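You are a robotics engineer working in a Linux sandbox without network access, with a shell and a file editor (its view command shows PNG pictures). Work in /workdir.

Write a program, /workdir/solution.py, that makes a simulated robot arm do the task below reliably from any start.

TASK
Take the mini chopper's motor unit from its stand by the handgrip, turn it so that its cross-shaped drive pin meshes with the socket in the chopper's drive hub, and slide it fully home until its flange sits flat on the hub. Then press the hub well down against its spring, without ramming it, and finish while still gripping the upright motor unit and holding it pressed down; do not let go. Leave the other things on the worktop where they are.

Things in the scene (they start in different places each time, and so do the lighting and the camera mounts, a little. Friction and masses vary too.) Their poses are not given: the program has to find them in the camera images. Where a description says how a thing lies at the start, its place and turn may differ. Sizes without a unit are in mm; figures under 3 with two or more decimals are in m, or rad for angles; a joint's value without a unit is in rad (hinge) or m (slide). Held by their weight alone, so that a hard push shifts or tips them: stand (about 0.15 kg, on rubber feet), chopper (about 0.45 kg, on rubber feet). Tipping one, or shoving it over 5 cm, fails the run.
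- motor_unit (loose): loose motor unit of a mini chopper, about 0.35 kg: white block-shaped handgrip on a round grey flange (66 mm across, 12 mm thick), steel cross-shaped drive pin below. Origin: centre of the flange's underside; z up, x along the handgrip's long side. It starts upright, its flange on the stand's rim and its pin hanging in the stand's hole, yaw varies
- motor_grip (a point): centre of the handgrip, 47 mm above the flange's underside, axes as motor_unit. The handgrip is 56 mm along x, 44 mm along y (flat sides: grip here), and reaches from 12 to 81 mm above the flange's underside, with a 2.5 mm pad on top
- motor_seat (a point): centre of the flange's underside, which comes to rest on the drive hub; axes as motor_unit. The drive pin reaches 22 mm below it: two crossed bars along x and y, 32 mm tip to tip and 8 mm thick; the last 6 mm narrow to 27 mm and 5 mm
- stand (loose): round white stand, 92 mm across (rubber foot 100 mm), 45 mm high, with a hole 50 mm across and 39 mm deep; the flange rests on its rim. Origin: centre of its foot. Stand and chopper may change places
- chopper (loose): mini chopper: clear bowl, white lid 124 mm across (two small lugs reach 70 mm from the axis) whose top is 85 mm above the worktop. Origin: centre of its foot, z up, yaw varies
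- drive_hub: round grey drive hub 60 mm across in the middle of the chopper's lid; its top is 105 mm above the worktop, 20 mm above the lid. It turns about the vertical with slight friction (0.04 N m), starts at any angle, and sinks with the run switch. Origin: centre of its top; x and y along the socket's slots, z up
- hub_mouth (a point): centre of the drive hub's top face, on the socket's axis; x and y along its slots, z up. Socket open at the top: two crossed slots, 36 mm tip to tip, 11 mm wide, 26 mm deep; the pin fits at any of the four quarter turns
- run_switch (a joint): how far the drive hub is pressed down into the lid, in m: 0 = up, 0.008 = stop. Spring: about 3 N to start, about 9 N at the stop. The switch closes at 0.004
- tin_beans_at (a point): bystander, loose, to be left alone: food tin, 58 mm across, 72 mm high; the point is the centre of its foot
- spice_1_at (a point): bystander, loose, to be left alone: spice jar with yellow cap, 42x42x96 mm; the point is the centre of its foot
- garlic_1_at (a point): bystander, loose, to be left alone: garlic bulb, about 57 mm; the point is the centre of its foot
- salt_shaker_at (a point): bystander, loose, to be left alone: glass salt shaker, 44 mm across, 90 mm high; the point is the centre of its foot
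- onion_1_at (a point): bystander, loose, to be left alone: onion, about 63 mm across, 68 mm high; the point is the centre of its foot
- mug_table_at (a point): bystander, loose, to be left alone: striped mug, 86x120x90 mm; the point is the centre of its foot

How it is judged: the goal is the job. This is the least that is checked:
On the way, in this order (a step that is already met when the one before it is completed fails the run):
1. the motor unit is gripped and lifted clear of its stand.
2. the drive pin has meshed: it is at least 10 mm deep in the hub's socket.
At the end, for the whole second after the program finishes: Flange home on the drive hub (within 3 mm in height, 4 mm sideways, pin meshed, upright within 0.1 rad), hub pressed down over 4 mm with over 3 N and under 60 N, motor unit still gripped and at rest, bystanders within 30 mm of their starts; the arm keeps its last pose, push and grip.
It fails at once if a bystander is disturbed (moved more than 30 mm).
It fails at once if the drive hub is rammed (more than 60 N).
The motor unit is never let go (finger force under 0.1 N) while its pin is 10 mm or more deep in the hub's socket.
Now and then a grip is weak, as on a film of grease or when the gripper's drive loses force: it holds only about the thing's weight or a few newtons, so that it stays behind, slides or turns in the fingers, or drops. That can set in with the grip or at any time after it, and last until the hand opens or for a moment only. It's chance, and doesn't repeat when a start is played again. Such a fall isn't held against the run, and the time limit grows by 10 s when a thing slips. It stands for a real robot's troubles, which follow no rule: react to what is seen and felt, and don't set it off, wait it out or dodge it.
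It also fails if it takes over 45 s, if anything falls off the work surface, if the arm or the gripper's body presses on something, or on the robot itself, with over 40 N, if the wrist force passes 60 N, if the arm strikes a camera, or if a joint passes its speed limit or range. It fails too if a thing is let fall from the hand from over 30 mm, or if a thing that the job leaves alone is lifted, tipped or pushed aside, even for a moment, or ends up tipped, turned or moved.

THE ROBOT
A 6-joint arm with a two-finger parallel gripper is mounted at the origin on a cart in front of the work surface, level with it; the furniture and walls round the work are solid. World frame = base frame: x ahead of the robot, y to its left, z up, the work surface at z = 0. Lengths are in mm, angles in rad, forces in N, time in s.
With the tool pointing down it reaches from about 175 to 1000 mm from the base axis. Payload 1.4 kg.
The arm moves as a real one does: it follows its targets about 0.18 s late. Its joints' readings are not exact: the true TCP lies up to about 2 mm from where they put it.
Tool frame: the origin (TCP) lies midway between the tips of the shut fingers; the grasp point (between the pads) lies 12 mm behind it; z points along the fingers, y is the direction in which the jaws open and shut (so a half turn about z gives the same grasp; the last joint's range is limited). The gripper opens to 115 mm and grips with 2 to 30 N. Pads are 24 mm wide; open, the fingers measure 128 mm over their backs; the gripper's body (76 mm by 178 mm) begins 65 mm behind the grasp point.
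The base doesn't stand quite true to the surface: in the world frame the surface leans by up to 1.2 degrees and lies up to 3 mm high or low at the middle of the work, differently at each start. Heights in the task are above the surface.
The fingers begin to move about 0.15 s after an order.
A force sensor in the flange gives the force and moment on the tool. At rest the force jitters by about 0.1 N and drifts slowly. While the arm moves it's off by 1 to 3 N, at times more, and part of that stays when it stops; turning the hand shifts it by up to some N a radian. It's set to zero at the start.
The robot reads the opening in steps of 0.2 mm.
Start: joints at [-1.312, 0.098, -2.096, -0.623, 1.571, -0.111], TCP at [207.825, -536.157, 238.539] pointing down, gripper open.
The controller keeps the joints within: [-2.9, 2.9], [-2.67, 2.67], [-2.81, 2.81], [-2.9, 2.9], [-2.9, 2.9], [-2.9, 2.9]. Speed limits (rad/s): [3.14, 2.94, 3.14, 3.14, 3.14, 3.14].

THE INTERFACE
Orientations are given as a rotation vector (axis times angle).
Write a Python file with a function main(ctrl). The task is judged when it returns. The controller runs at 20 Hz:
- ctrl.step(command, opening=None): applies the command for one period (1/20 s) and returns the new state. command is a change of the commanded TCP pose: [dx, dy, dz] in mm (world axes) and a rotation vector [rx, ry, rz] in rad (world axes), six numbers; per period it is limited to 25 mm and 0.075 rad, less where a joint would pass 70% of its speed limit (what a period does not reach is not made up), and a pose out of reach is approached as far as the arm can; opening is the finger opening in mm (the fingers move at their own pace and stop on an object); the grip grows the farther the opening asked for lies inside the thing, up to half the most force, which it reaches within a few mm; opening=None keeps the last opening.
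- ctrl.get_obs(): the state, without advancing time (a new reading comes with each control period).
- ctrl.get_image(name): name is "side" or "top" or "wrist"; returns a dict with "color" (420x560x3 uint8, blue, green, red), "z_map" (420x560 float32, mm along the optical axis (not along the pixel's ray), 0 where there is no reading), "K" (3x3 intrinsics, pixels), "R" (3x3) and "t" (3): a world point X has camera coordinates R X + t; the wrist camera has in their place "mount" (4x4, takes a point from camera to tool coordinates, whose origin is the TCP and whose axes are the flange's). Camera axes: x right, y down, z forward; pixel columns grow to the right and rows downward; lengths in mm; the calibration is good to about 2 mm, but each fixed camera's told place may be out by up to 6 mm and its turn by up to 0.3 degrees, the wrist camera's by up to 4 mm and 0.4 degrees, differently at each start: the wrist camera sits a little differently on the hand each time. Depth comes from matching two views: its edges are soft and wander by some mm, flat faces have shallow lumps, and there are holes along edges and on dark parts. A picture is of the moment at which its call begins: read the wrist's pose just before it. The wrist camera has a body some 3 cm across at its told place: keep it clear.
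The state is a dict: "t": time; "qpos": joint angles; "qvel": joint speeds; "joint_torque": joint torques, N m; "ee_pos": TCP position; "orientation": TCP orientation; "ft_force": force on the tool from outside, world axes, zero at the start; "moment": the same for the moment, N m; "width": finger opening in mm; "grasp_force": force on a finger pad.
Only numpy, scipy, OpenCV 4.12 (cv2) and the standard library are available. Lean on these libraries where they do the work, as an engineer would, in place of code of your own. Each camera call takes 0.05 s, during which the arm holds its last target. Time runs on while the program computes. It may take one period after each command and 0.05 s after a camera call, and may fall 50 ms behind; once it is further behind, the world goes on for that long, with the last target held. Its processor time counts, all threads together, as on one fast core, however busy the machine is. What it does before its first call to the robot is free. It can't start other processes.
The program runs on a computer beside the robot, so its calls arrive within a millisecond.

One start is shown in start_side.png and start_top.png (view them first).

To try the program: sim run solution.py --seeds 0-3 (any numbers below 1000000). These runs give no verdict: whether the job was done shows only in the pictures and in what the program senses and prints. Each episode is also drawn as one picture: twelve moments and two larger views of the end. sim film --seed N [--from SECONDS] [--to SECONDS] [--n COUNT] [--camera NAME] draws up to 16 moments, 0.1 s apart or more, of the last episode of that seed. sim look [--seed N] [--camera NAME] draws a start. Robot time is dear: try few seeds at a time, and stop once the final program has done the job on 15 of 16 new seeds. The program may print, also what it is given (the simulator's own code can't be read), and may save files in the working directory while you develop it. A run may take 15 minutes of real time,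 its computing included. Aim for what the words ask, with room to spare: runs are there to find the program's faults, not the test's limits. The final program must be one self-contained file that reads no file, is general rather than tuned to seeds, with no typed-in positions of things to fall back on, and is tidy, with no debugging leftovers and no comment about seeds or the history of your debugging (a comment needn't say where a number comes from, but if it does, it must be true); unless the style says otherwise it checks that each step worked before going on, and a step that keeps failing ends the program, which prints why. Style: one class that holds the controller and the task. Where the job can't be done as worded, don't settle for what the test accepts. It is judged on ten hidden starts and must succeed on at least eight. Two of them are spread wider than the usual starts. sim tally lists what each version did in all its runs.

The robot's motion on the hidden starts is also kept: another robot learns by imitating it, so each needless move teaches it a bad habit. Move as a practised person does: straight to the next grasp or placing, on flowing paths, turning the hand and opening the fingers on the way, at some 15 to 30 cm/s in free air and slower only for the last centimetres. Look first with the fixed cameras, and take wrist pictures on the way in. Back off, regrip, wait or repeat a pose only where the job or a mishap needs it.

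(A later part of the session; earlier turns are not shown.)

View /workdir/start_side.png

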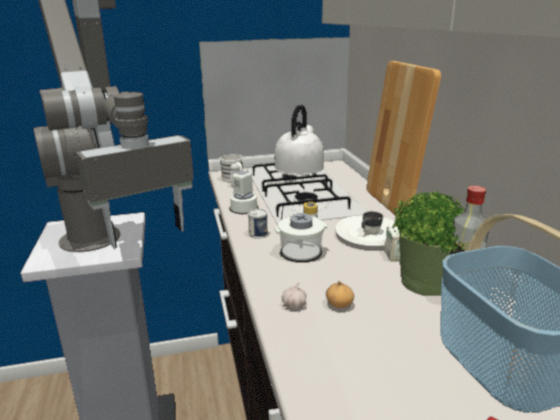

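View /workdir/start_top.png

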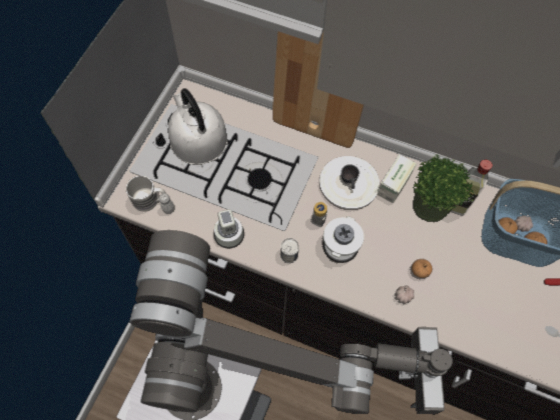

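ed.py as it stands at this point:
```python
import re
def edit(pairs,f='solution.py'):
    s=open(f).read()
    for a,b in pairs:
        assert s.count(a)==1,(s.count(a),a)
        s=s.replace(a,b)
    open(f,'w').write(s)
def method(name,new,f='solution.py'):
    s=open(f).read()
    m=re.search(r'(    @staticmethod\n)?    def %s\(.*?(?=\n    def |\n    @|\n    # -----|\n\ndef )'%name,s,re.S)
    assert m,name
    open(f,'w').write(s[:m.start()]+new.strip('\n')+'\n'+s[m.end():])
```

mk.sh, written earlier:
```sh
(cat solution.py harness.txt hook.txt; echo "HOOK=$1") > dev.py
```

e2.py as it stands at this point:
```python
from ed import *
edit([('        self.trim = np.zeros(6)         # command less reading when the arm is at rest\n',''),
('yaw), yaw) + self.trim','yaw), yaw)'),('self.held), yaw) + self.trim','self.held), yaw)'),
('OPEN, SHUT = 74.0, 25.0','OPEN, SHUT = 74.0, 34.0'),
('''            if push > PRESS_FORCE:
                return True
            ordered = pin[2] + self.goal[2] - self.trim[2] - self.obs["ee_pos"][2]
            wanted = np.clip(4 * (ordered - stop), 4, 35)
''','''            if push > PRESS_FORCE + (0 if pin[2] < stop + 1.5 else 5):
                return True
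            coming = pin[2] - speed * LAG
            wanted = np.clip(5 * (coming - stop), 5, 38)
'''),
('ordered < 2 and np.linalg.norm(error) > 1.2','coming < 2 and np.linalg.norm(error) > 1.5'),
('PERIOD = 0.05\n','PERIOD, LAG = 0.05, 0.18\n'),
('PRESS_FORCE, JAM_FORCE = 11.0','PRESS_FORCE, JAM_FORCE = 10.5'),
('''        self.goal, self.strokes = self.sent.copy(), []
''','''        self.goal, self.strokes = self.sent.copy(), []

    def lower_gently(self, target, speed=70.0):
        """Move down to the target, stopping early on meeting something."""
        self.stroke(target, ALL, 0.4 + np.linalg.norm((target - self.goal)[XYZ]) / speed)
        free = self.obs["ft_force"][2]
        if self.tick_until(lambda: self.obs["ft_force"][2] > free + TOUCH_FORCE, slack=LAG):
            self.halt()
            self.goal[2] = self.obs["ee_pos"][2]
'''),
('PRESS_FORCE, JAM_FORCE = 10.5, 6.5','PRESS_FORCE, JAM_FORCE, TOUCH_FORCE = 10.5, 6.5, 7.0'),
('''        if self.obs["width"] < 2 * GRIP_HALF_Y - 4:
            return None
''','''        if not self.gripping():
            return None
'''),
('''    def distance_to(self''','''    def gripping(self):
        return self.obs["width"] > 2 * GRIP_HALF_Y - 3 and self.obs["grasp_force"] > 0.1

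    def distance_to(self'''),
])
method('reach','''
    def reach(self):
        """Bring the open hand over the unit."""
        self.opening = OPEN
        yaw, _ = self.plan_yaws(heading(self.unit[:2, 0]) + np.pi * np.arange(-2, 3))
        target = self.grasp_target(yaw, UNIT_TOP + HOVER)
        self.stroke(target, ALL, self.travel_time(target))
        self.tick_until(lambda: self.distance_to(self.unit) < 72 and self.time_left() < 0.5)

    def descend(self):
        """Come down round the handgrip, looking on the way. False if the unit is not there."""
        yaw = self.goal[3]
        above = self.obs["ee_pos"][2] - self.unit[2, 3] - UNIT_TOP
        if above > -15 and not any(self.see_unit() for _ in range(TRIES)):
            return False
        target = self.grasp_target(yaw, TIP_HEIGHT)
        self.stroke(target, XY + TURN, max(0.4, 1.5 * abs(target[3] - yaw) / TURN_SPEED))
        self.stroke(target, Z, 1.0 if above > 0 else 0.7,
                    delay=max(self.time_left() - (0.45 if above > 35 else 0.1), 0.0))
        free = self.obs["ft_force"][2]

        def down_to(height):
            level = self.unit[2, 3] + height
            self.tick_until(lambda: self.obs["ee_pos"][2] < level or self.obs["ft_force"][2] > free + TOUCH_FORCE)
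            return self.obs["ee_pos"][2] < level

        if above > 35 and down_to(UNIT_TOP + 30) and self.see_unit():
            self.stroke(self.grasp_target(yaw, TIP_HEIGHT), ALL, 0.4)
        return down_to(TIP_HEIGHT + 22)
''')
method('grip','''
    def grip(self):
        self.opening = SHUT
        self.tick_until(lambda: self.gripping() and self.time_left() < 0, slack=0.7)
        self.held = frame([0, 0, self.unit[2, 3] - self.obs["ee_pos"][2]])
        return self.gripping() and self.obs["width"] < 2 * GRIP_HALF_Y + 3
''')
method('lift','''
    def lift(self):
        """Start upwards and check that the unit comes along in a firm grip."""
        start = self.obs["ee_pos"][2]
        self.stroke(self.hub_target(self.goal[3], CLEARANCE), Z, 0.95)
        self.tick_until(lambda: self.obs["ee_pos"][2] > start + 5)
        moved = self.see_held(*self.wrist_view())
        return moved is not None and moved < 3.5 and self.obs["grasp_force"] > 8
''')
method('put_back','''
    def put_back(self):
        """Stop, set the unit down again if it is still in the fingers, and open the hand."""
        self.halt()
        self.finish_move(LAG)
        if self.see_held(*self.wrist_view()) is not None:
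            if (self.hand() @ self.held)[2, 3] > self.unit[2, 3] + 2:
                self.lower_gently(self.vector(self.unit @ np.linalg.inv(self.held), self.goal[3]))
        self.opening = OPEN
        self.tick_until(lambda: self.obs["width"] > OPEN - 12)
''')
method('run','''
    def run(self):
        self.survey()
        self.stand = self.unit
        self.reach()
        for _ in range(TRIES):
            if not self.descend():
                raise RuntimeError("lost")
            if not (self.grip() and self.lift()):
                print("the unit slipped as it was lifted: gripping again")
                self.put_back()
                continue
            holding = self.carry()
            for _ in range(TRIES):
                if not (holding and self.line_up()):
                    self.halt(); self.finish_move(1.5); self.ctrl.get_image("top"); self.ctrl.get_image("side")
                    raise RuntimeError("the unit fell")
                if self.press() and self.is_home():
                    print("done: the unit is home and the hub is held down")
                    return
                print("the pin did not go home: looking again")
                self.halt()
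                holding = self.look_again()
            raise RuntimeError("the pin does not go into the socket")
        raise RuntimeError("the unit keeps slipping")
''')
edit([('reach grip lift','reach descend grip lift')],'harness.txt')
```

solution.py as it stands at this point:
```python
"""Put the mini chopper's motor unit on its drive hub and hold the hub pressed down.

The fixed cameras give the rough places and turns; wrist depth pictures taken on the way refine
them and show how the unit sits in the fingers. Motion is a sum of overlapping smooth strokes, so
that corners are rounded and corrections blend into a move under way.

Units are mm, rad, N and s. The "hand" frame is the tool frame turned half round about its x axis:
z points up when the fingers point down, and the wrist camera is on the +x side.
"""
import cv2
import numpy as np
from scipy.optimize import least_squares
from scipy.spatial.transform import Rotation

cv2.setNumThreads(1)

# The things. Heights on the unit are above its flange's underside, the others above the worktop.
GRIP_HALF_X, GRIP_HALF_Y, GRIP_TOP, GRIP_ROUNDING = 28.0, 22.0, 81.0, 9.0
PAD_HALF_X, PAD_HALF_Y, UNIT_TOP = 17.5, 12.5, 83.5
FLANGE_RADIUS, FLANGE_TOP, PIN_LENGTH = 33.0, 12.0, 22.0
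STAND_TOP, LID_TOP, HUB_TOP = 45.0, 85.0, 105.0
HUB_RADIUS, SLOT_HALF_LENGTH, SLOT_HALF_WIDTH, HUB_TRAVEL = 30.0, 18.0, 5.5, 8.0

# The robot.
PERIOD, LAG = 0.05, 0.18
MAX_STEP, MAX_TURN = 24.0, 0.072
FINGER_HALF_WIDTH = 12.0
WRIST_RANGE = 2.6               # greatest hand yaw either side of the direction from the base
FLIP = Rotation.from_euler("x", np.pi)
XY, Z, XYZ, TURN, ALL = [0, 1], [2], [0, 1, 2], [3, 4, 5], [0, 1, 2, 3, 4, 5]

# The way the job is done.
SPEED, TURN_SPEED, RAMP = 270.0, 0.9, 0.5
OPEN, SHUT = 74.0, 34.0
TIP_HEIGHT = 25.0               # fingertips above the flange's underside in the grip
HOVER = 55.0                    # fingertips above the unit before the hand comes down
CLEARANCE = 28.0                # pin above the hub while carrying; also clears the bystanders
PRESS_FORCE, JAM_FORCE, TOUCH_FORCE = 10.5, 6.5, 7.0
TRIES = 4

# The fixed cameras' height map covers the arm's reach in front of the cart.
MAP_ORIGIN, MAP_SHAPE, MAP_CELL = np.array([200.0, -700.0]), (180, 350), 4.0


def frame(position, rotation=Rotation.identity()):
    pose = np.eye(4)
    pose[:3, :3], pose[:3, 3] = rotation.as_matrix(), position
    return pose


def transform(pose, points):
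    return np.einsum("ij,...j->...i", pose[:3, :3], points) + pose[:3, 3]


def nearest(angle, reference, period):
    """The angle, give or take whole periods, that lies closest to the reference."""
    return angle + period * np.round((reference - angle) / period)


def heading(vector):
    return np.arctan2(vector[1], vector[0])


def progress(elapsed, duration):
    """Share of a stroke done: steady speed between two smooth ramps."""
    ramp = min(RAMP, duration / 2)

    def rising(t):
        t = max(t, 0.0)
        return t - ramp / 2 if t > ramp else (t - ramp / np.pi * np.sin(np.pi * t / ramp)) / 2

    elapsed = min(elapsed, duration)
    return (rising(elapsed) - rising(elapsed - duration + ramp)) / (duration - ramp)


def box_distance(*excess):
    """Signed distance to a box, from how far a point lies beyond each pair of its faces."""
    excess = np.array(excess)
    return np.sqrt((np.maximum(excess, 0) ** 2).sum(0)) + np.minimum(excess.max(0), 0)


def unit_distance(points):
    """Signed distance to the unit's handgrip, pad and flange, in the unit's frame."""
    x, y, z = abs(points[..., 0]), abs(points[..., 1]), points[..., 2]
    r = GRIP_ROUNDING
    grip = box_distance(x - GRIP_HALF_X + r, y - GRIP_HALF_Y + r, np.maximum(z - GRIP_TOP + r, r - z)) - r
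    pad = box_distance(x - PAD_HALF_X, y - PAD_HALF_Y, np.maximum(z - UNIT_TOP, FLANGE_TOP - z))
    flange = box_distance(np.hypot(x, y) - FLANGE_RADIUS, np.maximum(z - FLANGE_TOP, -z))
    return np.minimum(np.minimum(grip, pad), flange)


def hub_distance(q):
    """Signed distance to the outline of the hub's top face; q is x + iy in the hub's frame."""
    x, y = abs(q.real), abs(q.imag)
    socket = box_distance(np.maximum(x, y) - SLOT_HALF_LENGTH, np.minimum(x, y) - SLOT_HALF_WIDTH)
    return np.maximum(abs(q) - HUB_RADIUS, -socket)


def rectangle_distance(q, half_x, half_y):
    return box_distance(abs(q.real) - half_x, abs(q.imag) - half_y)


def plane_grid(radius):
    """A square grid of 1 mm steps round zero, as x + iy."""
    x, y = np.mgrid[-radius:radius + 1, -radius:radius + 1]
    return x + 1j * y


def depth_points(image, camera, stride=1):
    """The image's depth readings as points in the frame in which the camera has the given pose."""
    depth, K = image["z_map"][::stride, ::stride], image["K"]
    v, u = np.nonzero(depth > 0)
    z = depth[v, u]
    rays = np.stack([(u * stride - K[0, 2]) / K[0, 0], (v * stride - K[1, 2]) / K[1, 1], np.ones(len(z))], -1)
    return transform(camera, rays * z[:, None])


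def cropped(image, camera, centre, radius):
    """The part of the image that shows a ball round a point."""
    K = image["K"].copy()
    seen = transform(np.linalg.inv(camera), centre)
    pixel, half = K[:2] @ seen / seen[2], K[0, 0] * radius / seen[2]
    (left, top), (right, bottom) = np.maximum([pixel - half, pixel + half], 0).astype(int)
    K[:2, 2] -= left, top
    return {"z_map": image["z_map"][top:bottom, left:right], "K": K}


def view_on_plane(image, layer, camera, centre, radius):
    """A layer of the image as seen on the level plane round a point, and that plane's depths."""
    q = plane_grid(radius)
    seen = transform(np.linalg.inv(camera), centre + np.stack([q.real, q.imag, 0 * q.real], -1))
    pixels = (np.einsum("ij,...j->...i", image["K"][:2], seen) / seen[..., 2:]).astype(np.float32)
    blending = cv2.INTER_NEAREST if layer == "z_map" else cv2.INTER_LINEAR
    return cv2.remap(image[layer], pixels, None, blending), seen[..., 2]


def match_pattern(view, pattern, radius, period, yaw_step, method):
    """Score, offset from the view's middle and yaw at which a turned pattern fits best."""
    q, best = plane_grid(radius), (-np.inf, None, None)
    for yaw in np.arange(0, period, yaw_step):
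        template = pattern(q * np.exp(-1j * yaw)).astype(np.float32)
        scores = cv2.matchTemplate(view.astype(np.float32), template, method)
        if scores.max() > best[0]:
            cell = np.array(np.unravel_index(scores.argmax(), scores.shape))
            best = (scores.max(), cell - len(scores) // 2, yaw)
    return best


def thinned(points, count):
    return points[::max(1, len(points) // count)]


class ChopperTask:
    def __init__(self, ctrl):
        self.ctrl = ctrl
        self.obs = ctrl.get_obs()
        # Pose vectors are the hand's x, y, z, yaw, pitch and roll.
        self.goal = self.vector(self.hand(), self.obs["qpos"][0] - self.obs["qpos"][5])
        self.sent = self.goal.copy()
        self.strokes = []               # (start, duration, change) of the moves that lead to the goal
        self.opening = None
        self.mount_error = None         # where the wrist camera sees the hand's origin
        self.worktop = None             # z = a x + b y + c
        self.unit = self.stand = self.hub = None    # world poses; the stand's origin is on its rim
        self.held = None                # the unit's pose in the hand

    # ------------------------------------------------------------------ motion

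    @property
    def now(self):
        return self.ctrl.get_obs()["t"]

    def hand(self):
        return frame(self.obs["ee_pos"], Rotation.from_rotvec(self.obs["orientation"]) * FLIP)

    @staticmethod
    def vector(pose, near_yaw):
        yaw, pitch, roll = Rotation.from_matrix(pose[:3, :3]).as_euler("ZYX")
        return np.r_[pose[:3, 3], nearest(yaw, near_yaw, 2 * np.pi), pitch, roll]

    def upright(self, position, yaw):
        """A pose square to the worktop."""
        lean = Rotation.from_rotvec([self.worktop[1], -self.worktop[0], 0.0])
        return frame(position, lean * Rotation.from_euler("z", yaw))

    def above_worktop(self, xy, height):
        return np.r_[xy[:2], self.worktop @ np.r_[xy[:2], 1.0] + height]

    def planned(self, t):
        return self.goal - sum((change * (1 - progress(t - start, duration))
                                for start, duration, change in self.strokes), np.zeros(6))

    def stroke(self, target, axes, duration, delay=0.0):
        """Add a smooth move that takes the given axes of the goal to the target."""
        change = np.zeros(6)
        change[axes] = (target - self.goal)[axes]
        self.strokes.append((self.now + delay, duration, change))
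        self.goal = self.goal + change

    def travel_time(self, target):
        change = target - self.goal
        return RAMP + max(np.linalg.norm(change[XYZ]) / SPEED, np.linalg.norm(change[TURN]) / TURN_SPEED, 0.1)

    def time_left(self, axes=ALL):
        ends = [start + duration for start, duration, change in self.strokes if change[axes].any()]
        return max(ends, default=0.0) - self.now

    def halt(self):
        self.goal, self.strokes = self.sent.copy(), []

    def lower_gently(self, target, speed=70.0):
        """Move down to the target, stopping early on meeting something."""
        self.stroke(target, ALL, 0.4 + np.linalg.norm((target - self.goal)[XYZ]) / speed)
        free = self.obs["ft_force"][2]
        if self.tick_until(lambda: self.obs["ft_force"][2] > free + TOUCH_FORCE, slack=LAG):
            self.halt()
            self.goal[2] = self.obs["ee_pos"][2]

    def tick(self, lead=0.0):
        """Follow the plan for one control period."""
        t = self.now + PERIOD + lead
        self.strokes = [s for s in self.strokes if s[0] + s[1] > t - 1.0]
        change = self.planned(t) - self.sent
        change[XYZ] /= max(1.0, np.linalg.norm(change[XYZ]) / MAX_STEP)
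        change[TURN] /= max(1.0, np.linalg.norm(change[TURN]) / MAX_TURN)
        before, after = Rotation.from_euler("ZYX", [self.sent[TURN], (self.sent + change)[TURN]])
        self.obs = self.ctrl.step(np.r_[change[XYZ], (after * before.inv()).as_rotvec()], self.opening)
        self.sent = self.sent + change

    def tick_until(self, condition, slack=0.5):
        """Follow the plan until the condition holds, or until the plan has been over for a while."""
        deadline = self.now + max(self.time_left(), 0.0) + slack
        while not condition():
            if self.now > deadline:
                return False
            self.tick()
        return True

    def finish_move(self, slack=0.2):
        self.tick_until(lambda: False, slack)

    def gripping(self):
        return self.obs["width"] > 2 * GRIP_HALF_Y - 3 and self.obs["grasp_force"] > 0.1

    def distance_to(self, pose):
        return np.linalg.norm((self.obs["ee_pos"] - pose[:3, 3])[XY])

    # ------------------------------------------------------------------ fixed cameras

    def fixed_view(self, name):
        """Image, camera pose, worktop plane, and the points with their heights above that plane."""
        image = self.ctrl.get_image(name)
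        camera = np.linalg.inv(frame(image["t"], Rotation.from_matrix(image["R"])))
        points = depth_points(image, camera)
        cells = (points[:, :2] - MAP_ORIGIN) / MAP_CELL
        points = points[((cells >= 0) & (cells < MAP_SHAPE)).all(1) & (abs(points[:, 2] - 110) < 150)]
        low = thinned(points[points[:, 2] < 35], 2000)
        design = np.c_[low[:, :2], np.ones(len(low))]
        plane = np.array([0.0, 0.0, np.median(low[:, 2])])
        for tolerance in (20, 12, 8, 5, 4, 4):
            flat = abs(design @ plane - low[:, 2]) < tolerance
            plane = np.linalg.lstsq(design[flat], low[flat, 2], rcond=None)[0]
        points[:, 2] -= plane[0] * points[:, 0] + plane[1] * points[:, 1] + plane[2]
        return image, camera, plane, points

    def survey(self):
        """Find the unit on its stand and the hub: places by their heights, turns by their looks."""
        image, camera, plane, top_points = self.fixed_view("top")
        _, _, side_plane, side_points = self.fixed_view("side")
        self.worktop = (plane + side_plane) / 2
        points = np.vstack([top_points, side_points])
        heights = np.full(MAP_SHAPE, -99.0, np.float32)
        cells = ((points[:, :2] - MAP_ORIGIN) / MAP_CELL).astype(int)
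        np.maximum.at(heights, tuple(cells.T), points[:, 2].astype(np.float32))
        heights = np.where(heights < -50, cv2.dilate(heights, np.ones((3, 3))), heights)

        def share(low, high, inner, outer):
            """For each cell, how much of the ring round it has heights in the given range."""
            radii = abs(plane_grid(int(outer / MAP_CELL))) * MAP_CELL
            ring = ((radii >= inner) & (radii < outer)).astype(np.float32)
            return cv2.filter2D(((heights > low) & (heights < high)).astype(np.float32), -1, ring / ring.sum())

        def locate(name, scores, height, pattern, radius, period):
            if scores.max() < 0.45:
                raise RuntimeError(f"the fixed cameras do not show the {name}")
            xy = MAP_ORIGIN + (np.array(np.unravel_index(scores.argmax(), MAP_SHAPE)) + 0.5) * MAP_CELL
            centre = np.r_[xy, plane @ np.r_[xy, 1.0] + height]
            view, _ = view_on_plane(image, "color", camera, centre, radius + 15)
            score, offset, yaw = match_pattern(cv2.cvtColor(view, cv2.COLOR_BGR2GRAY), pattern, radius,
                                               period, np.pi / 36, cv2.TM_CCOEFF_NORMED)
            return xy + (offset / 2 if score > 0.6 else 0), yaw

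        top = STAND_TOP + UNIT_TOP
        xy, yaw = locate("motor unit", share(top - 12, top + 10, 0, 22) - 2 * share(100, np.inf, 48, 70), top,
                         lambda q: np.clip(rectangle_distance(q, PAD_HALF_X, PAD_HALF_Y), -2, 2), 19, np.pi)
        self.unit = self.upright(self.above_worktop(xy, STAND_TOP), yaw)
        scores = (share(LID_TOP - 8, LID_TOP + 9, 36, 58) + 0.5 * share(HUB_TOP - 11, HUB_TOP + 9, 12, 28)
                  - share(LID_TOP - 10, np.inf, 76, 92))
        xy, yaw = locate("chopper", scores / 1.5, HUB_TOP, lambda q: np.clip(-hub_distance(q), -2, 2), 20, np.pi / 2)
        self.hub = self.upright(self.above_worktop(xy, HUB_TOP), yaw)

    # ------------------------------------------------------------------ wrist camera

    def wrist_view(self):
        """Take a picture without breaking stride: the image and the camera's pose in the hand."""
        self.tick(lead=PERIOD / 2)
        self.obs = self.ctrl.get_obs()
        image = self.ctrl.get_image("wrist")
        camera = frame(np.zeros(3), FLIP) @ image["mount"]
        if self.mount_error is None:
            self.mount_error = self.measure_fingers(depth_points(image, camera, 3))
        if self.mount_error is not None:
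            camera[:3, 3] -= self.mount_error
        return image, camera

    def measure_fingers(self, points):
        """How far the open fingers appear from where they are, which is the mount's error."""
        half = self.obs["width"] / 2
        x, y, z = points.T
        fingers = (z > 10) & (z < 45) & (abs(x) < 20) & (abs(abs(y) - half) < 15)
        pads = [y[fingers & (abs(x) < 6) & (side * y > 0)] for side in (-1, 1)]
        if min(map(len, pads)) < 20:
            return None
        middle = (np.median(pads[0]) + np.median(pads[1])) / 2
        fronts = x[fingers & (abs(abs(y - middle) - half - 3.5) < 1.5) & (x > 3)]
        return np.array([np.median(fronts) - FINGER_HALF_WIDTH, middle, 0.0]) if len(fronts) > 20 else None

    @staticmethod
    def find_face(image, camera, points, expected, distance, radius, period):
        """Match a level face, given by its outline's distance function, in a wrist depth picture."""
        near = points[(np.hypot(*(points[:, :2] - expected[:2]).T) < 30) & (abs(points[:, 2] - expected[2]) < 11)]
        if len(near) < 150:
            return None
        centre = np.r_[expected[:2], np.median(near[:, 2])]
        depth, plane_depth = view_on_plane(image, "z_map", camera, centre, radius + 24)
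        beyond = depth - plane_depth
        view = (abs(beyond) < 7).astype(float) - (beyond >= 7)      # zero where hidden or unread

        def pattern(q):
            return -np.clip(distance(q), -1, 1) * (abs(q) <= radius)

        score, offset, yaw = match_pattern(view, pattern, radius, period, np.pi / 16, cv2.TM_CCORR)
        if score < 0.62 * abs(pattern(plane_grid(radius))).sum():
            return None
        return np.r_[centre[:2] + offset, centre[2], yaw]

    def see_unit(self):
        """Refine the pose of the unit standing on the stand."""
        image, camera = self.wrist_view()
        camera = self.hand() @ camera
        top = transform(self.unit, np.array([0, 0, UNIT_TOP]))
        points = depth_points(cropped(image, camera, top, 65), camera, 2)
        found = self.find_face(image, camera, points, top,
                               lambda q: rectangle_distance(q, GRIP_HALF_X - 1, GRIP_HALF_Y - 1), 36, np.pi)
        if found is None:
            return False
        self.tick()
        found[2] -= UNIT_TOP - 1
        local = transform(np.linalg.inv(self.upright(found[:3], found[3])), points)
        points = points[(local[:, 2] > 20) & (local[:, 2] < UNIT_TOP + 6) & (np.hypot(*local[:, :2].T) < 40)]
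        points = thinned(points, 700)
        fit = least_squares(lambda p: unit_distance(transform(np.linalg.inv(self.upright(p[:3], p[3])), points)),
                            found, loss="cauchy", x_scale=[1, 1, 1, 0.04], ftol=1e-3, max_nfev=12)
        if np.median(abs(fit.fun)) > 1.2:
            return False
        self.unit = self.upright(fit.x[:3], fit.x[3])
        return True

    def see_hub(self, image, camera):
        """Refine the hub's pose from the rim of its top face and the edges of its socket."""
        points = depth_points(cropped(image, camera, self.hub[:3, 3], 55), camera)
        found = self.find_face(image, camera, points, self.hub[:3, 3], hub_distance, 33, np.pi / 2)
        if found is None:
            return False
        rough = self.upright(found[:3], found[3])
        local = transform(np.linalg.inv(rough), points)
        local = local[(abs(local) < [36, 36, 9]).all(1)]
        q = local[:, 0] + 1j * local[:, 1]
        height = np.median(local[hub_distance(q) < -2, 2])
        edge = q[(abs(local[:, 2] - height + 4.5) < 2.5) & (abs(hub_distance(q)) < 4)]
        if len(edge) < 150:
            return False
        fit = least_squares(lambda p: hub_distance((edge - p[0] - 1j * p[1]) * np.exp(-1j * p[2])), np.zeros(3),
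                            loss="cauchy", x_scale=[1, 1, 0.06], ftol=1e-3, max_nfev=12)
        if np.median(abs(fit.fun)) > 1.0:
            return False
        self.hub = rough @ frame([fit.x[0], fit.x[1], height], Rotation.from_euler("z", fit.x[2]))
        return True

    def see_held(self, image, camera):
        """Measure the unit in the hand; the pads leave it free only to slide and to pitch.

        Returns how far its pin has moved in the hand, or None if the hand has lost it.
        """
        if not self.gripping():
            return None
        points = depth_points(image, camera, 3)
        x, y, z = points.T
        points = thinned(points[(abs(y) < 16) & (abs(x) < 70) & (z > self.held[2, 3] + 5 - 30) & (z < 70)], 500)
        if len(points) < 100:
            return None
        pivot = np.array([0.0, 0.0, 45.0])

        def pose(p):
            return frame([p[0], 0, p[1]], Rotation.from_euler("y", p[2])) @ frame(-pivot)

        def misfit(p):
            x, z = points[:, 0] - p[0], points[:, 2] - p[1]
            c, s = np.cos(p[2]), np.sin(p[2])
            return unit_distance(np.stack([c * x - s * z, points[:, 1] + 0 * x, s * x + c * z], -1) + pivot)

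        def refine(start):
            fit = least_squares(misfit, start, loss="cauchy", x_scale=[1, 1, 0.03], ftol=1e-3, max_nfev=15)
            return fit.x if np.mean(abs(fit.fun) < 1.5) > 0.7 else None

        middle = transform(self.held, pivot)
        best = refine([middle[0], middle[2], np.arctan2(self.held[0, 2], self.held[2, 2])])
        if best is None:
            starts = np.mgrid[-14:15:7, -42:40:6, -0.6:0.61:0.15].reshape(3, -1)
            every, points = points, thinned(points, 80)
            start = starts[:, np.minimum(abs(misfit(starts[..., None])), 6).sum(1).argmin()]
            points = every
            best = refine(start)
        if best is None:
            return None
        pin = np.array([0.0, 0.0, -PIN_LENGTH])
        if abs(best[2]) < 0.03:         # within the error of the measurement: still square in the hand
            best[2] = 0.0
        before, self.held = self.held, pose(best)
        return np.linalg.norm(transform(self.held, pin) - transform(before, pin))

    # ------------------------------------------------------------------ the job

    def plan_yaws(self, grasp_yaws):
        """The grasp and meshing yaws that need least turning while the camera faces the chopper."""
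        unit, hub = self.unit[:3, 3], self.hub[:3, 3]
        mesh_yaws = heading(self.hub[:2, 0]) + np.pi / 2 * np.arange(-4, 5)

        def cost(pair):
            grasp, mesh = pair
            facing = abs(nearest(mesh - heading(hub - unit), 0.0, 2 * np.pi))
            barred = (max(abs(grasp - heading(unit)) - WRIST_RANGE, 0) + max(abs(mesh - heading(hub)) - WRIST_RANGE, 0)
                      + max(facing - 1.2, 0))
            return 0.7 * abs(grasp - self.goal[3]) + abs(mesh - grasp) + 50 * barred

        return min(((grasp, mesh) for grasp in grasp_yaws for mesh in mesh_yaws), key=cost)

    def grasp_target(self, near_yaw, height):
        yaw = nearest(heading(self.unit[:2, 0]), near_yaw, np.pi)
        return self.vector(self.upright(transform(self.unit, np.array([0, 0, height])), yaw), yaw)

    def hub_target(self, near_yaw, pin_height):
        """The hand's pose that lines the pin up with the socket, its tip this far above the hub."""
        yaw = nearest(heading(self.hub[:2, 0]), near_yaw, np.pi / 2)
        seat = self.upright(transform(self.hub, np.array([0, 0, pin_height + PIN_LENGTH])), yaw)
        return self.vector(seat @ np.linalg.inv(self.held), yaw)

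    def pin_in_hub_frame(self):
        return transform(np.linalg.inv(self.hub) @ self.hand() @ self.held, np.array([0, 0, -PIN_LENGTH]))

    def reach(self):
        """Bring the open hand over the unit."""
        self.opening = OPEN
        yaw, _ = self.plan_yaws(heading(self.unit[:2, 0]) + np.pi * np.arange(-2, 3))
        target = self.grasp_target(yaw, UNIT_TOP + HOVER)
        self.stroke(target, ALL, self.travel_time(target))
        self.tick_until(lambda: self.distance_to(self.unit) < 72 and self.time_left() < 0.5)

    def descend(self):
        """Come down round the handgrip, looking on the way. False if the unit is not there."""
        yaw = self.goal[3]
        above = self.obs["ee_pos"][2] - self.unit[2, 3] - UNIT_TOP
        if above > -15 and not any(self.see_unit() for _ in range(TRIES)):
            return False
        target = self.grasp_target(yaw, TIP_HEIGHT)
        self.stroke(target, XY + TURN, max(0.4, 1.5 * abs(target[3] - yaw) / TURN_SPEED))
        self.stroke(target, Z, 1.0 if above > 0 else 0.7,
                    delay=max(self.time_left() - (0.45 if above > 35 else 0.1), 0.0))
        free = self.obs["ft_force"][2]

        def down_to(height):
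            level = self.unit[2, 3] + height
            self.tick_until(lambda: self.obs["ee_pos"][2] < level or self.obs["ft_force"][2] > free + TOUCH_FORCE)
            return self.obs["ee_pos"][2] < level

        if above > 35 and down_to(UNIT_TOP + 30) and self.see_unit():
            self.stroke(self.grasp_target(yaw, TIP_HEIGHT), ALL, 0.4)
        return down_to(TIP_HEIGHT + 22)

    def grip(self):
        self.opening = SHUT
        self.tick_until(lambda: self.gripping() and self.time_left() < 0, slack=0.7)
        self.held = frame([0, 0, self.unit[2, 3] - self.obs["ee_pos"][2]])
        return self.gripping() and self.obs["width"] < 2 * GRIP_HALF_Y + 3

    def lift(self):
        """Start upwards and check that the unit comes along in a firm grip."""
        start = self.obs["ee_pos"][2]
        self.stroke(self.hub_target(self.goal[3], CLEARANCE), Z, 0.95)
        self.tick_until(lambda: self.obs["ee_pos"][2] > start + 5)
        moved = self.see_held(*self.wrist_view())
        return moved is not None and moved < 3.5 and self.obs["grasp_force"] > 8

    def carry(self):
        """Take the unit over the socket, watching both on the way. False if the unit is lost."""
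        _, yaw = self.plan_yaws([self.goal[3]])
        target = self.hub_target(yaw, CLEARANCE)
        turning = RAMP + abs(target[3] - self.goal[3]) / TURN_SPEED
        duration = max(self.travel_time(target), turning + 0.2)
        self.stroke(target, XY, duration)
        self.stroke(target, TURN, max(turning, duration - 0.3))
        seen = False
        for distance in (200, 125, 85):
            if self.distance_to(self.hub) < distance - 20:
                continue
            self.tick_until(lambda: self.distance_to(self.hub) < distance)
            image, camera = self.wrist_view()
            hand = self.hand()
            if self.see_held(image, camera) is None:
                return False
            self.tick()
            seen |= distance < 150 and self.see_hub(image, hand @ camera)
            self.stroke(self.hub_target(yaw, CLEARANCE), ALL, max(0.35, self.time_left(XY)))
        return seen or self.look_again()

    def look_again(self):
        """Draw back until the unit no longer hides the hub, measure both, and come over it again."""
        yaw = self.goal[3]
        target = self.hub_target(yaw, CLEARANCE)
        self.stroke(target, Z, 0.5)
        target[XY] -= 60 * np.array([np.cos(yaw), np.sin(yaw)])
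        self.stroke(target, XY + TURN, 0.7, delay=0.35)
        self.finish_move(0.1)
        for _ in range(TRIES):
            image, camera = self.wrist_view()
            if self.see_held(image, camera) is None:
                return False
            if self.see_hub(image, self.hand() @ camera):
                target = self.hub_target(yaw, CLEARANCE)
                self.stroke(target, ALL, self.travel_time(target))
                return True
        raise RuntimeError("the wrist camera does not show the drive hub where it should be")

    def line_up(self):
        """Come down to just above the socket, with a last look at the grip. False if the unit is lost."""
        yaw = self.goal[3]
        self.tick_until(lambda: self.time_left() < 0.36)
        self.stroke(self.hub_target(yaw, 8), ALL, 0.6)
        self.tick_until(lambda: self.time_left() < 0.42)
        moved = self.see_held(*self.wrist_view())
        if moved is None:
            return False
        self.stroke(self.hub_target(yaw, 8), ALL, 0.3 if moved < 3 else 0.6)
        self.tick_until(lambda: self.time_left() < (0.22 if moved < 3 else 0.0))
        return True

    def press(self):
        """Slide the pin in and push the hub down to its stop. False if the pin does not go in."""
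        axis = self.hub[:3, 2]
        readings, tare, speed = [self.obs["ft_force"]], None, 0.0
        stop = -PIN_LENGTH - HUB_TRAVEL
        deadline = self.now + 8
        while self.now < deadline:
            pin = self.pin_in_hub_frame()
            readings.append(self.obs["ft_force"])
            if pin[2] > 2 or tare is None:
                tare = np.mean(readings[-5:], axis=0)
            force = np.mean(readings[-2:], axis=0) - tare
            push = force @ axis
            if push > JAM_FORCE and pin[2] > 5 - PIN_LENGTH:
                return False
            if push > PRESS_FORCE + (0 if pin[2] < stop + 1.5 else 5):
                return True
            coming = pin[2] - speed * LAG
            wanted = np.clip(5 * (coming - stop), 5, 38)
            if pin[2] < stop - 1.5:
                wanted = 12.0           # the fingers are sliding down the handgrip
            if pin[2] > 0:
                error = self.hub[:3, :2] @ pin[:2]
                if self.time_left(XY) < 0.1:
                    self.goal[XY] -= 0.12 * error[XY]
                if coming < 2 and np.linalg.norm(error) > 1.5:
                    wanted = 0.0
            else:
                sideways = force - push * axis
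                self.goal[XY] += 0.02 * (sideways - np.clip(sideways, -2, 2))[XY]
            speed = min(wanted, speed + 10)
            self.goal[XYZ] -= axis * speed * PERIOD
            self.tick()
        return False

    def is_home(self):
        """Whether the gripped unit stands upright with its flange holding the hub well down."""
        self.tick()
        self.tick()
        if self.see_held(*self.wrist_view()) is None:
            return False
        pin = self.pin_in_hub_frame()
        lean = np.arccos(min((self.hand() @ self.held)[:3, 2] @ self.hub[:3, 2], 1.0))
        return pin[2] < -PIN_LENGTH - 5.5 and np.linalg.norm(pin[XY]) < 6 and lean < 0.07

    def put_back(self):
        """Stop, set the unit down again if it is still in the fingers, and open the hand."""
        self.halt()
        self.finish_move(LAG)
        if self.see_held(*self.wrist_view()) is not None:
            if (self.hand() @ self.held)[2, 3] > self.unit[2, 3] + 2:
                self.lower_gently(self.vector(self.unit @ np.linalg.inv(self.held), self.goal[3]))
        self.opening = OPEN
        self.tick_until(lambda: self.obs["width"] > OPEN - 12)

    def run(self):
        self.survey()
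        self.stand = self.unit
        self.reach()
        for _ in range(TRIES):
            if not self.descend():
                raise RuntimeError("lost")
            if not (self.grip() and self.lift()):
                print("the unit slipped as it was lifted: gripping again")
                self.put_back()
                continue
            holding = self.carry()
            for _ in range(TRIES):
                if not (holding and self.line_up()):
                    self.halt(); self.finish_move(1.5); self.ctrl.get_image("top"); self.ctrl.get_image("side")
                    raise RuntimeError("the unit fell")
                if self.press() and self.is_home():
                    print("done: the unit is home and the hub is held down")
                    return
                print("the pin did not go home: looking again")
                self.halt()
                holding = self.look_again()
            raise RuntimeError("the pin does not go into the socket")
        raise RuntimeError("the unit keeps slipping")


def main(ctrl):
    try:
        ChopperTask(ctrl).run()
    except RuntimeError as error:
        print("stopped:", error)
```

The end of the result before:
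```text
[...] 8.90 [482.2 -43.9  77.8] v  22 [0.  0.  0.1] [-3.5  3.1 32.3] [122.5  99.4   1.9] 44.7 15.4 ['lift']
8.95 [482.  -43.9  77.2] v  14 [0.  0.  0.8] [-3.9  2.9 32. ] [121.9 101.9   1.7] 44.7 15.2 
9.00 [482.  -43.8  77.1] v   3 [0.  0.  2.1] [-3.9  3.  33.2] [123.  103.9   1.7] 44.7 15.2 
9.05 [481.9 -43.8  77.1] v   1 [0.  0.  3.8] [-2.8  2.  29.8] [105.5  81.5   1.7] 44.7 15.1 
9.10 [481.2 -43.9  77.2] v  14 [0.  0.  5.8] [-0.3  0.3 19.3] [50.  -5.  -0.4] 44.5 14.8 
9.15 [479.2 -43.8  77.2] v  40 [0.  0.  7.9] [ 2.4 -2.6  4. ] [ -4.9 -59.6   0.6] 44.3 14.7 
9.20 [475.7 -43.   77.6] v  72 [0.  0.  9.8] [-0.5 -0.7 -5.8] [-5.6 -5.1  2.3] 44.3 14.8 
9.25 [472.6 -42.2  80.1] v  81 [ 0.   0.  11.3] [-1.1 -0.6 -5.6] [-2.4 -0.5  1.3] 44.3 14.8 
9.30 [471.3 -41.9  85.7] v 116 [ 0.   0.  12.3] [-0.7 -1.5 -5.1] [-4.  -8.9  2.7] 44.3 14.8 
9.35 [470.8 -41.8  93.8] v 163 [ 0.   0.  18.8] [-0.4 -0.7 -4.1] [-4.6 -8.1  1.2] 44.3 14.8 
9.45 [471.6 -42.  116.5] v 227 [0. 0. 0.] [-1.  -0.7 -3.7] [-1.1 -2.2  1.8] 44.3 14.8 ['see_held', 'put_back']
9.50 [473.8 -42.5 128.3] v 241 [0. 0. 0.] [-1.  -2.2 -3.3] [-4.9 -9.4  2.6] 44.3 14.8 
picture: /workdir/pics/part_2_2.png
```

```bash
cd /workdir; cat > e3.py <<'E'
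from ed import *
edit([
('self.unit = self.stand = self.hub = None    # world poses; the stand\'s origin is on its rim','self.unit = self.hub = None     # world poses of the standing unit and of the hub at rest'),
('WRIST_RANGE = 2.6               # greatest hand yaw either side of the direction from the base','WRIST_RANGE = 2.5               # greatest hand yaw either side of the direction from the base'),
('return self.obs["width"] > 2 * GRIP_HALF_Y - 3 and self.obs["grasp_force"] > 0.1','return abs(self.obs["width"] - 2 * GRIP_HALF_Y) < 3'),
('''        Returns how far its pin has moved in the hand, or None if the hand has lost it.
        """
        if not self.gripping():
            return None
''','''        Returns how far its pin has moved in the hand, or None if the unit cannot be made out.
        """
'''),
('(z > self.held[2, 3] + 5 - 30) & (z < 70)','(z > self.held[2, 3] - 25) & (z < 74)'),
('''        def misfit(p):
            x, z = points[:, 0] - p[0], points[:, 2] - p[1]
            c, s = np.cos(p[2]), np.sin(p[2])
            return unit_distance(np.stack([c * x - s * z, points[:, 1] + 0 * x, s * x + c * z], -1) + pivot)
''','''        def misfit(p, sample=points):
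            x, z = sample[:, 0] - p[0], sample[:, 2] - p[1]
            c, s = np.cos(p[2]), np.sin(p[2])
            return unit_distance(np.stack(np.broadcast_arrays(c * x - s * z, sample[:, 1], s * x + c * z), -1) + pivot)
'''),
('''            every, points = points, thinned(points, 80)
            start = starts[:, np.minimum(abs(misfit(starts[..., None])), 6).sum(1).argmin()]
            points = every
            best = refine(start)
''','''            costs = np.minimum(abs(misfit(starts[..., None], thinned(points, 80))), 6).sum(1)
            best = refine(starts[:, costs.argmin()])
'''),
('''        """Refine the pose of the unit standing on the stand."""''','''        """Refine the pose of the standing unit from its handgrip."""'''),
('''    def reach(self):''','''    def meshed(self):
        pin = self.pin_in_hub_frame()
        return pin[2] < -13 and np.linalg.norm(pin[XY]) < 8

    def reach(self):'''),
])
method('descend','''
    def descend(self):
        """Come down round the handgrip, looking on the way."""
        above = self.obs["ee_pos"][2] - self.unit[2, 3] - UNIT_TOP
        if above > -15 and not any(self.see_unit() for _ in range(TRIES)):
            raise RuntimeError("the motor unit is not standing upright where it should be")
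        if above > 35 and abs(self.grasp_target(self.goal[3], TIP_HEIGHT)[3] - self.goal[3]) > 0.25:
            self.reach()
        yaw = self.goal[3]
        target = self.grasp_target(yaw, TIP_HEIGHT)
        self.stroke(target, XY + TURN, max(0.4, 1.5 * abs(target[3] - yaw) / TURN_SPEED))
        self.stroke(target, Z, 1.0 if above > 0 else 0.6,
                    delay=max(self.time_left() - (0.45 if above > 35 else 0.15), 0.0))
        free = self.obs["ft_force"][2]

        def come_down(height, time_left):
            def blocked():
                return self.obs["ft_force"][2] > free + TOUCH_FORCE

            def there():
                return self.obs["ee_pos"][2] < self.unit[2, 3] + height and self.time_left() < time_left

            self.tick_until(lambda: blocked() or there())
            if blocked() or not there():
                self.back_up()
                raise RuntimeError("something keeps the hand from coming down round the handgrip")

        if above > 35:
            come_down(UNIT_TOP + 30, np.inf)
            if self.see_unit():
                self.stroke(self.grasp_target(yaw, TIP_HEIGHT), ALL, 0.35)
        come_down(TIP_HEIGHT + 22, 0.22)
''')
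method('grip','''
    def grip(self):
        self.opening = SHUT
        closed = self.tick_until(lambda: self.gripping() and self.obs["grasp_force"] > 1, slack=0.8)
        self.held = frame([0, 0, self.unit[2, 3] - self.obs["ee_pos"][2]])
        return closed
''')
method('halt','''
    def halt(self):
        self.goal, self.strokes = self.sent.copy(), []

    def back_up(self):
        """Stop, and take back the part of a downward move that the arm has not made yet."""
        self.halt()
        self.goal[2] = max(self.goal[2], self.obs["ee_pos"][2])
        self.tick()
''')
edit([('''slack=LAG):
            self.halt()
            self.goal[2] = self.obs["ee_pos"][2]
''','''slack=LAG):
            self.back_up()
''')])
method('lift','''
    def lift(self):
        """Start upwards and check that the unit comes along in a firm grip."""
        start = self.obs["ee_pos"][2]
        self.stroke(self.hub_target(self.goal[3], CLEARANCE), Z, 0.95)
        self.tick_until(lambda: self.obs["ee_pos"][2] > start + 5)
        moved = self.see_held(*self.wrist_view())
        return moved is not None and moved < 4 and self.obs["grasp_force"] > 8
''')
method('carry','''
    def carry(self):
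        """Take the unit over the socket, watching both on the way. False if the unit is lost."""
        _, yaw = self.plan_yaws([self.goal[3]])
        target = self.hub_target(yaw, CLEARANCE)
        turning = RAMP + abs(target[3] - self.goal[3]) / TURN_SPEED
        duration = max(self.travel_time(target), turning + 0.2)
        self.stroke(target, XY, duration)
        self.stroke(target, TURN, max(turning, duration - 0.3))
        seen = False
        for distance in (340, 210, 125, 85):
            if self.distance_to(self.hub) < (distance + 40 if distance > 150 else distance - 30):
                continue
            self.tick_until(lambda: self.distance_to(self.hub) < distance or not self.gripping())
            if not self.gripping():
                return False
            image, camera = self.wrist_view()
            hand = self.hand()
            self.see_held(image, camera)
            if distance < 150:
                self.tick()
                seen |= self.see_hub(image, hand @ camera)
            target = self.hub_target(yaw, CLEARANCE)
            self.stroke(target, Z, 0.35)
            self.stroke(target, XY + TURN, max(0.35, self.time_left(XY)))
        return seen or self.look_again()
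''')
method('look_again','''
    def look_again(self):
        """Draw back until the unit no longer hides the hub, measure the hub, and come over it again."""
        yaw = self.goal[3]
        target = self.hub_target(yaw, CLEARANCE)
        self.stroke(target, Z, 0.6)
        target[XY] -= 55 * np.array([np.cos(yaw), np.sin(yaw)])
        self.stroke(target, XY + TURN, 0.7, delay=0.4)
        self.finish_move(0.0)
        for _ in range(TRIES):
            if self.measure_grip() is None:
                return False
            image, camera = self.wrist_view()
            if self.see_hub(image, self.hand() @ camera):
                target = self.hub_target(yaw, CLEARANCE)
                self.stroke(target, Z, 0.35)
                self.stroke(target, XY + TURN, self.travel_time(target))
                return True
        raise RuntimeError("the wrist camera does not show the drive hub where it should be")
''')
method('line_up','''
    def line_up(self):
        """Come down to just above the socket, with a last look at the grip. False if the unit is lost."""
        yaw = self.goal[3]
        self.tick_until(lambda: self.time_left() < 0.36)
        self.stroke(self.hub_target(yaw, 8), ALL, 0.6)
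        self.tick_until(lambda: self.time_left() < 0.42)
        for _ in range(TRIES):
            moved = self.measure_grip()
            if moved is None:
                return False
            if self.meshed():
                self.halt()
                break
            target = self.hub_target(yaw, 8)
            if moved < 3:
                self.stroke(target, ALL, 0.3)
                self.tick_until(lambda: self.time_left() < 0.22)
                break
            self.stroke(target, Z, 0.35)
            self.stroke(target, XY + TURN, 0.4 + np.linalg.norm((target - self.goal)[TURN]) / TURN_SPEED * 1.5)
            self.finish_move(0.1)
        return True
''')
method('press','''
    def press(self, tare):
        """Slide the pin in and push the hub down until its stop, or an early obstacle, is felt."""
        axis = self.hub[:3, 2]
        stop = -PIN_LENGTH - HUB_TRAVEL
        previous, speed = self.obs["ft_force"], 0.0
        deadline = self.now + 7
        while self.now < deadline and self.gripping():
            pin = self.pin_in_hub_frame()
            force, previous = (self.obs["ft_force"] + previous) / 2 - tare, self.obs["ft_force"]
            push = force @ axis
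            if pin[2] > 5 - PIN_LENGTH and push > JAM_FORCE:
                return self.back_up()
            if push > PRESS_FORCE + (0 if pin[2] < stop + 1.5 else 5):
                return
            coming = pin[2] - speed * LAG
            # Beyond the stop, it is the fingers that slide down the handgrip until they bear on the flange.
            wanted = np.clip(5 * (coming - stop), 5, 38) if pin[2] > stop - 1.5 else 14.0
            if pin[2] > 0:
                tare += 0.3 * np.clip(force, -1, 1)
                error = self.hub[:3, :2] @ pin[:2]
                if self.time_left(XY) < 0.1:
                    self.goal[XY] -= 0.12 * error[XY]
                if coming < 2 and np.linalg.norm(error) > 1.5:
                    wanted = 0.0
            else:
                sideways = force - push * axis
                self.goal[XY] += 0.02 * (sideways - np.clip(sideways, -2, 2))[XY]
            speed = min(wanted, speed + 10)
            self.goal[XYZ] -= axis * speed * PERIOD
            self.tick()
''')
method('is_home','''
    def is_home(self):
        """Whether the unit stands upright with its flange holding the hub well down."""
        pin = self.pin_in_hub_frame()
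        lean = np.arccos(min((self.hand() @ self.held)[:3, 2] @ self.hub[:3, 2], 1.0))
        pushing = self.obs["ft_force"][2] - self.tare[2] > JAM_FORCE
        return self.meshed() and pin[2] < -PIN_LENGTH - 5.5 and lean < 0.08 and pushing

    def mount(self):
        """Get the unit home on the hub and the hub pressed down. False if the unit is lost."""
        for _ in range(TRIES + 2):
            if not self.meshed() and not self.line_up():
                return False
            self.press()
            self.tick()
            if self.measure_grip() is None:
                return False
            if self.is_home():
                return True
            if not self.meshed():
                print("the pin did not go in: looking again")
                if not self.look_again():
                    return False
        raise RuntimeError("the unit does not go home on the hub")
''')
edit([('def press(self, tare):','def press(self):'),('/ 2 - tare,','/ 2 - self.tare,'),('                tare += 0.3','                self.tare += 0.3'),
('''        self.held = None                # the unit's pose in the hand
''','''        self.held = None                # the unit's pose in the hand
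        self.tare = None                # force reading with the unit hanging in the hand
'''),
('''        self.opening = SHUT
''','''        self.opening = SHUT
        self.tare = self.obs["ft_force"] - [0, 0, UNIT_WEIGHT]
'''),
('''        self.stroke(self.hub_target(yaw, 8), ALL, 0.6)
''','''        self.stroke(self.hub_target(yaw, 8), ALL, 0.6)
        self.tare = np.array(self.obs["ft_force"])
'''),
('FLANGE_RADIUS, FLANGE_TOP, PIN_LENGTH = 33.0, 12.0, 22.0\n','FLANGE_RADIUS, FLANGE_TOP, PIN_LENGTH, UNIT_WEIGHT = 33.0, 12.0, 22.0, 3.4\n'),
('''    # ------------------------------------------------------------------ the job
''','''    def measure_grip(self):
        """How far the pin has moved in the hand since the last look, or None if the unit is lost."""
        for _ in range(2 * TRIES):
            if not self.gripping():
                return None
            moved = self.see_held(*self.wrist_view())
            if moved is not None:
                return moved
        raise RuntimeError("the wrist camera cannot make out how the unit sits in the hand")

    # ------------------------------------------------------------------ the job
''')])
method('put_back','''
    def put_back(self):
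        """Stop, set the unit down again if it is still in the fingers, and open the hand."""
        self.halt()
        self.finish_move(LAG)
        if self.gripping():
            self.see_held(*self.wrist_view())
            if (self.hand() @ self.held)[2, 3] > self.unit[2, 3] + 2:
                place = self.upright(self.unit[:3, 3], self.goal[3])
                self.lower_gently(self.vector(place @ np.linalg.inv(self.held), self.goal[3]))
        self.opening = OPEN
        self.tick_until(lambda: self.obs["width"] > OPEN - 12)

    def follow_fallen(self):
        """Go to where a fallen unit can have stayed upright: on the hub, or back on its stand."""
        self.back_up()
        self.opening = OPEN
        if self.distance_to(self.hub) < HUB_RADIUS:
            self.unit = self.upright(transform(self.hub, np.array([0, 0, 8.0])), self.goal[3])
        target = self.grasp_target(self.goal[3], UNIT_TOP + HOVER)
        self.stroke(np.maximum(target, self.goal), Z, 0.6)
        self.stroke(target, XY + TURN, self.travel_time(target), delay=0.3)
        self.finish_move(0.0)
''')
method('run','''
    def run(self):
        self.survey()
        self.reach()
        for _ in range(TRIES):
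            self.descend()
            if not (self.grip() and (self.meshed() or self.lift())):
                print("the grip did not hold: gripping again")
                self.put_back()
            elif (self.meshed() or self.carry()) and self.mount():
                print("done: the unit is home and the hub is held down")
                return
            else:
                print("the unit fell from the hand: looking for it")
                self.follow_fallen()
        raise RuntimeError("the unit keeps slipping from the hand")
''')
edit([('abs(points[:, 2] - expected[2]) < 11','abs(points[:, 2] - expected[2]) < 14')])
edit([('put_back find_fallen','put_back follow_fallen')],'harness.txt')
E
python3 e3.py
sh mk.sh "weak('lift',0,99,43.985)"; sim run dev.py --seeds 2 | grep -v -e drawn -e see_
sh mk.sh "weak('lift',0,99,44.2)"; sim run dev.py --seeds 12 | grep -v -e drawn 
sh mk.sh "weak('press',0.3,99,44.06)"; sim run dev.py --seeds 13 | grep -v drawn | tail -12
sh mk.sh "weak('line_up',0.1,0.25,44.2)"; sim run dev.py --seeds 14 | grep -v drawn
```

```text
seed 2: ran (14.72 s, 0.37 s of it while the program computed)
  peaks (forces smoothed over 0.04 s; joint_speed as a share of its limit): {'wrist_N': 12.86, 'joint_speed': 0.34}
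  printed:
    the grip did not hold: gripping again
    done: the unit is home and the hub is held down
    key 225295
     0.00- 0.47 survey None (([493.5 ,  81.  ,  51.37,  50.  ]), ([ 522.5 , -253.  ,  105.05,   75.01]))
     0.47- 3.17 reach None 
     3.17- 4.22 descend None 
     4.22- 4.62 grip True 
     4.62- 5.12 lift False 
     5.12- 7.17 put_back None 
     7.17- 7.82 descend None 
     7.82- 8.22 grip True 
     8.22- 8.72 lift True 
     8.72-10.27 carry True 
    10.27-10.67 line_up True 
    10.67-12.22 press None [ -1.1   -1.21 -29.59]
    12.37-12.37 is_home True [ -1.18  -1.57 -29.73]
    final F [-4.79  1.54 15.3 ]  max lat 5.3  max z 15.7 grasp 15.0
1 run
seed 12: ran (13.8 s, 0.15 s of it while the program computed)
  peaks (forces smoothed over 0.04 s; joint_speed as a share of its limit): {'wrist_N': 14.34, 'joint_speed': 0.2}
  printed:
    the grip did not hold: gripping again
    done: the unit is home and the hub is held down
    key 255452
     0.00- 0.25 survey None (([ 582.  , -296.  ,   49.25,   50.01]), ([496.  , 194.  , 104.61,   5.  ]))
     0.25- 2.65 reach None 
     2.65- 2.80 see_unit True (([ 583.37, -298.03,   51.08,   49.53]), 37, ([ 2.37, -0.28,  0.  ]))
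     3.35- 3.50 see_unit True (([ 583.59, -298.86,   51.12,   50.71]), 1, ([ 2.37, -0.28,  0.  ]))
     2.65- 3.65 descend None 
     3.65- 4.05 grip True 
     4.55- 4.55 see_held 14.1 (([  0.37, -41.64,   0.  ]), 0.0)
     4.05- 4.55 lift False 
     4.85- 4.85 see_held 39.3 (([ -0.49, -80.88,   0.  ]), 0.0)
     4.55- 5.20 put_back None 
     5.20- 5.35 see_unit True (([ 583.49, -298.92,   51.14,   50.74]), 1, ([ 2.37, -0.28,  0.  ]))
     5.20- 6.15 descend None 
     6.15- 6.55 grip True 
     7.05- 7.05 see_held 0.3 (([  0.3 , -26.33,   0.  ]), 15.0)
     6.55- 7.05 lift True 
     8.20- 8.20 see_held 0.1 (([  0.3, -26.2,   0. ]), 15.0)
     8.65- 8.65 see_held 0.0 (([  0.3 , -26.24,   0.  ]), 15.0)
     9.00- 9.00 see_held 0.1 (([  0.32, -26.31,   0.  ]), 15.0)
     9.05- 9.05 see_hub True (([489.62, 192.78, 105.87,   4.65]), ([ 74.,  14., -75.]))
     9.15- 9.15 see_held 0.1 (([  0.27, -26.22,   0.  ]), 15.0)
     9.20- 9.20 see_hub True (([489.9 , 192.68, 105.78,   4.26]), ([ 38.,   9., -76.]))
     7.05- 9.20 carry True 
     9.50- 9.50 see_held 0.0 (([  0.23, -26.19,   0.  ]), 15.0)
     9.20- 9.60 line_up True 
     9.60-11.30 press None [  1.21   0.65 -30.31]
    11.45-11.45 see_held 0.0 (([  0.27, -26.16,   0.  ]), 15.0)
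    11.45-11.45 is_home True [  1.59   0.76 -30.32]
    final F [-5.74 -1.4  16.91]  max lat 6.2  max z 17.3 grasp 15.0
1 run
     6.84- 6.84 see_held 0.0 (([ -0.13, -26.96,   0.  ]), 14.9)
     6.89- 6.89 see_hub True (([ 515.84, -336.72,  105.79,   12.93]), ([ 74., -14., -81.]))
     6.99- 6.99 see_held 0.1 (([ -0.14, -27.08,   0.  ]), 14.9)
     7.04- 7.04 see_hub True (([ 515.63, -336.68,  105.84,   12.86]), ([ 38.,  -9., -81.]))
     5.14- 7.04 carry True 
     7.34- 7.34 see_held 0.0 (([ -0.15, -27.03,   0.  ]), 14.9)
     7.04- 7.44 line_up True 
     7.44- 9.14 press None [  0.52  -1.52 -30.35]
     9.29- 9.29 see_held 0.1 (([ -0.14, -26.96,   0.  ]), 5.6)
     9.29- 9.29 is_home True [  0.66  -1.74 -30.33]
    final F [ 1.43 -0.4   4.23]  max lat 4.8  max z 13.4 grasp 0.5
1 run
seed 14: ran (10.72 s, 0.52 s of it while the program computed)
  peaks (forces smoothed over 0.04 s; joint_speed as a share of its limit): {'wrist_N': 15.34, 'joint_speed': 0.27}
  printed:
    done: the unit is home and the hub is held down
    key 224291
     0.00- 0.62 survey None (([483.  ,  62.  ,  43.11,  85.  ]), ([ 591.  , -225.5 ,  105.79,   65.  ]))
     0.62- 3.27 reach None 
     3.27- 3.42 see_unit True (([488.21,  55.13,  43.44,  85.67]), 25, ([-0.8 , -1.58,  0.  ]))
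     3.97- 4.12 see_unit True (([488.27,  54.72,  43.53,  86.32]), 1, ([-0.8 , -1.58,  0.  ]))
     3.27- 4.32 descend None 
     4.32- 4.72 grip True 
     5.22- 5.22 see_held 0.8 (([ -0.75, -27.64,   0.  ]), 15.0)
     4.72- 5.22 lift True 
     6.12- 6.12 see_held 0.1 (([ -0.78, -27.56,   0.  ]), 15.0)
     6.42- 6.42 see_held 0.0 (([ -0.75, -27.54,   0.  ]), 15.0)
     6.47- 6.47 see_hub True (([ 594.66, -232.43,  107.08,   64.08]), ([ 58.,  58., -78.]))
     6.57- 6.57 see_held 0.1 (([ -0.75, -27.65,   0.  ]), 15.0)
     6.62- 6.62 see_hub True (([ 594.41, -232.51,  107.16,   65.51]), ([ 30.,  33., -77.]))
     5.22- 6.62 carry True 
     6.92- 6.92 see_held 0.1 (([ -0.79, -27.57,   0.  ]), 15.0)
     6.62- 7.02 line_up True 
     7.02- 7.12 press None [ 0.21 -0.86 19.13]
     7.27- 7.27 see_held 42.4 (([  0.38, -69.97,   0.  ]), 15.0)
     7.27- 7.27 is_home False [ -1.25  -0.21 -25.56]
     7.27- 8.22 press None [ -2.01  -1.45 -30.1 ]
     8.37- 8.37 see_held 0.1 (([  0.33, -69.84,   0.  ]), 15.1)
     8.37- 8.37 is_home True [ -2.01  -1.62 -29.98]
    final F [-7.73  3.81 16.45]  max lat 8.9  max z 16.6 grasp 15.1
1 run
```

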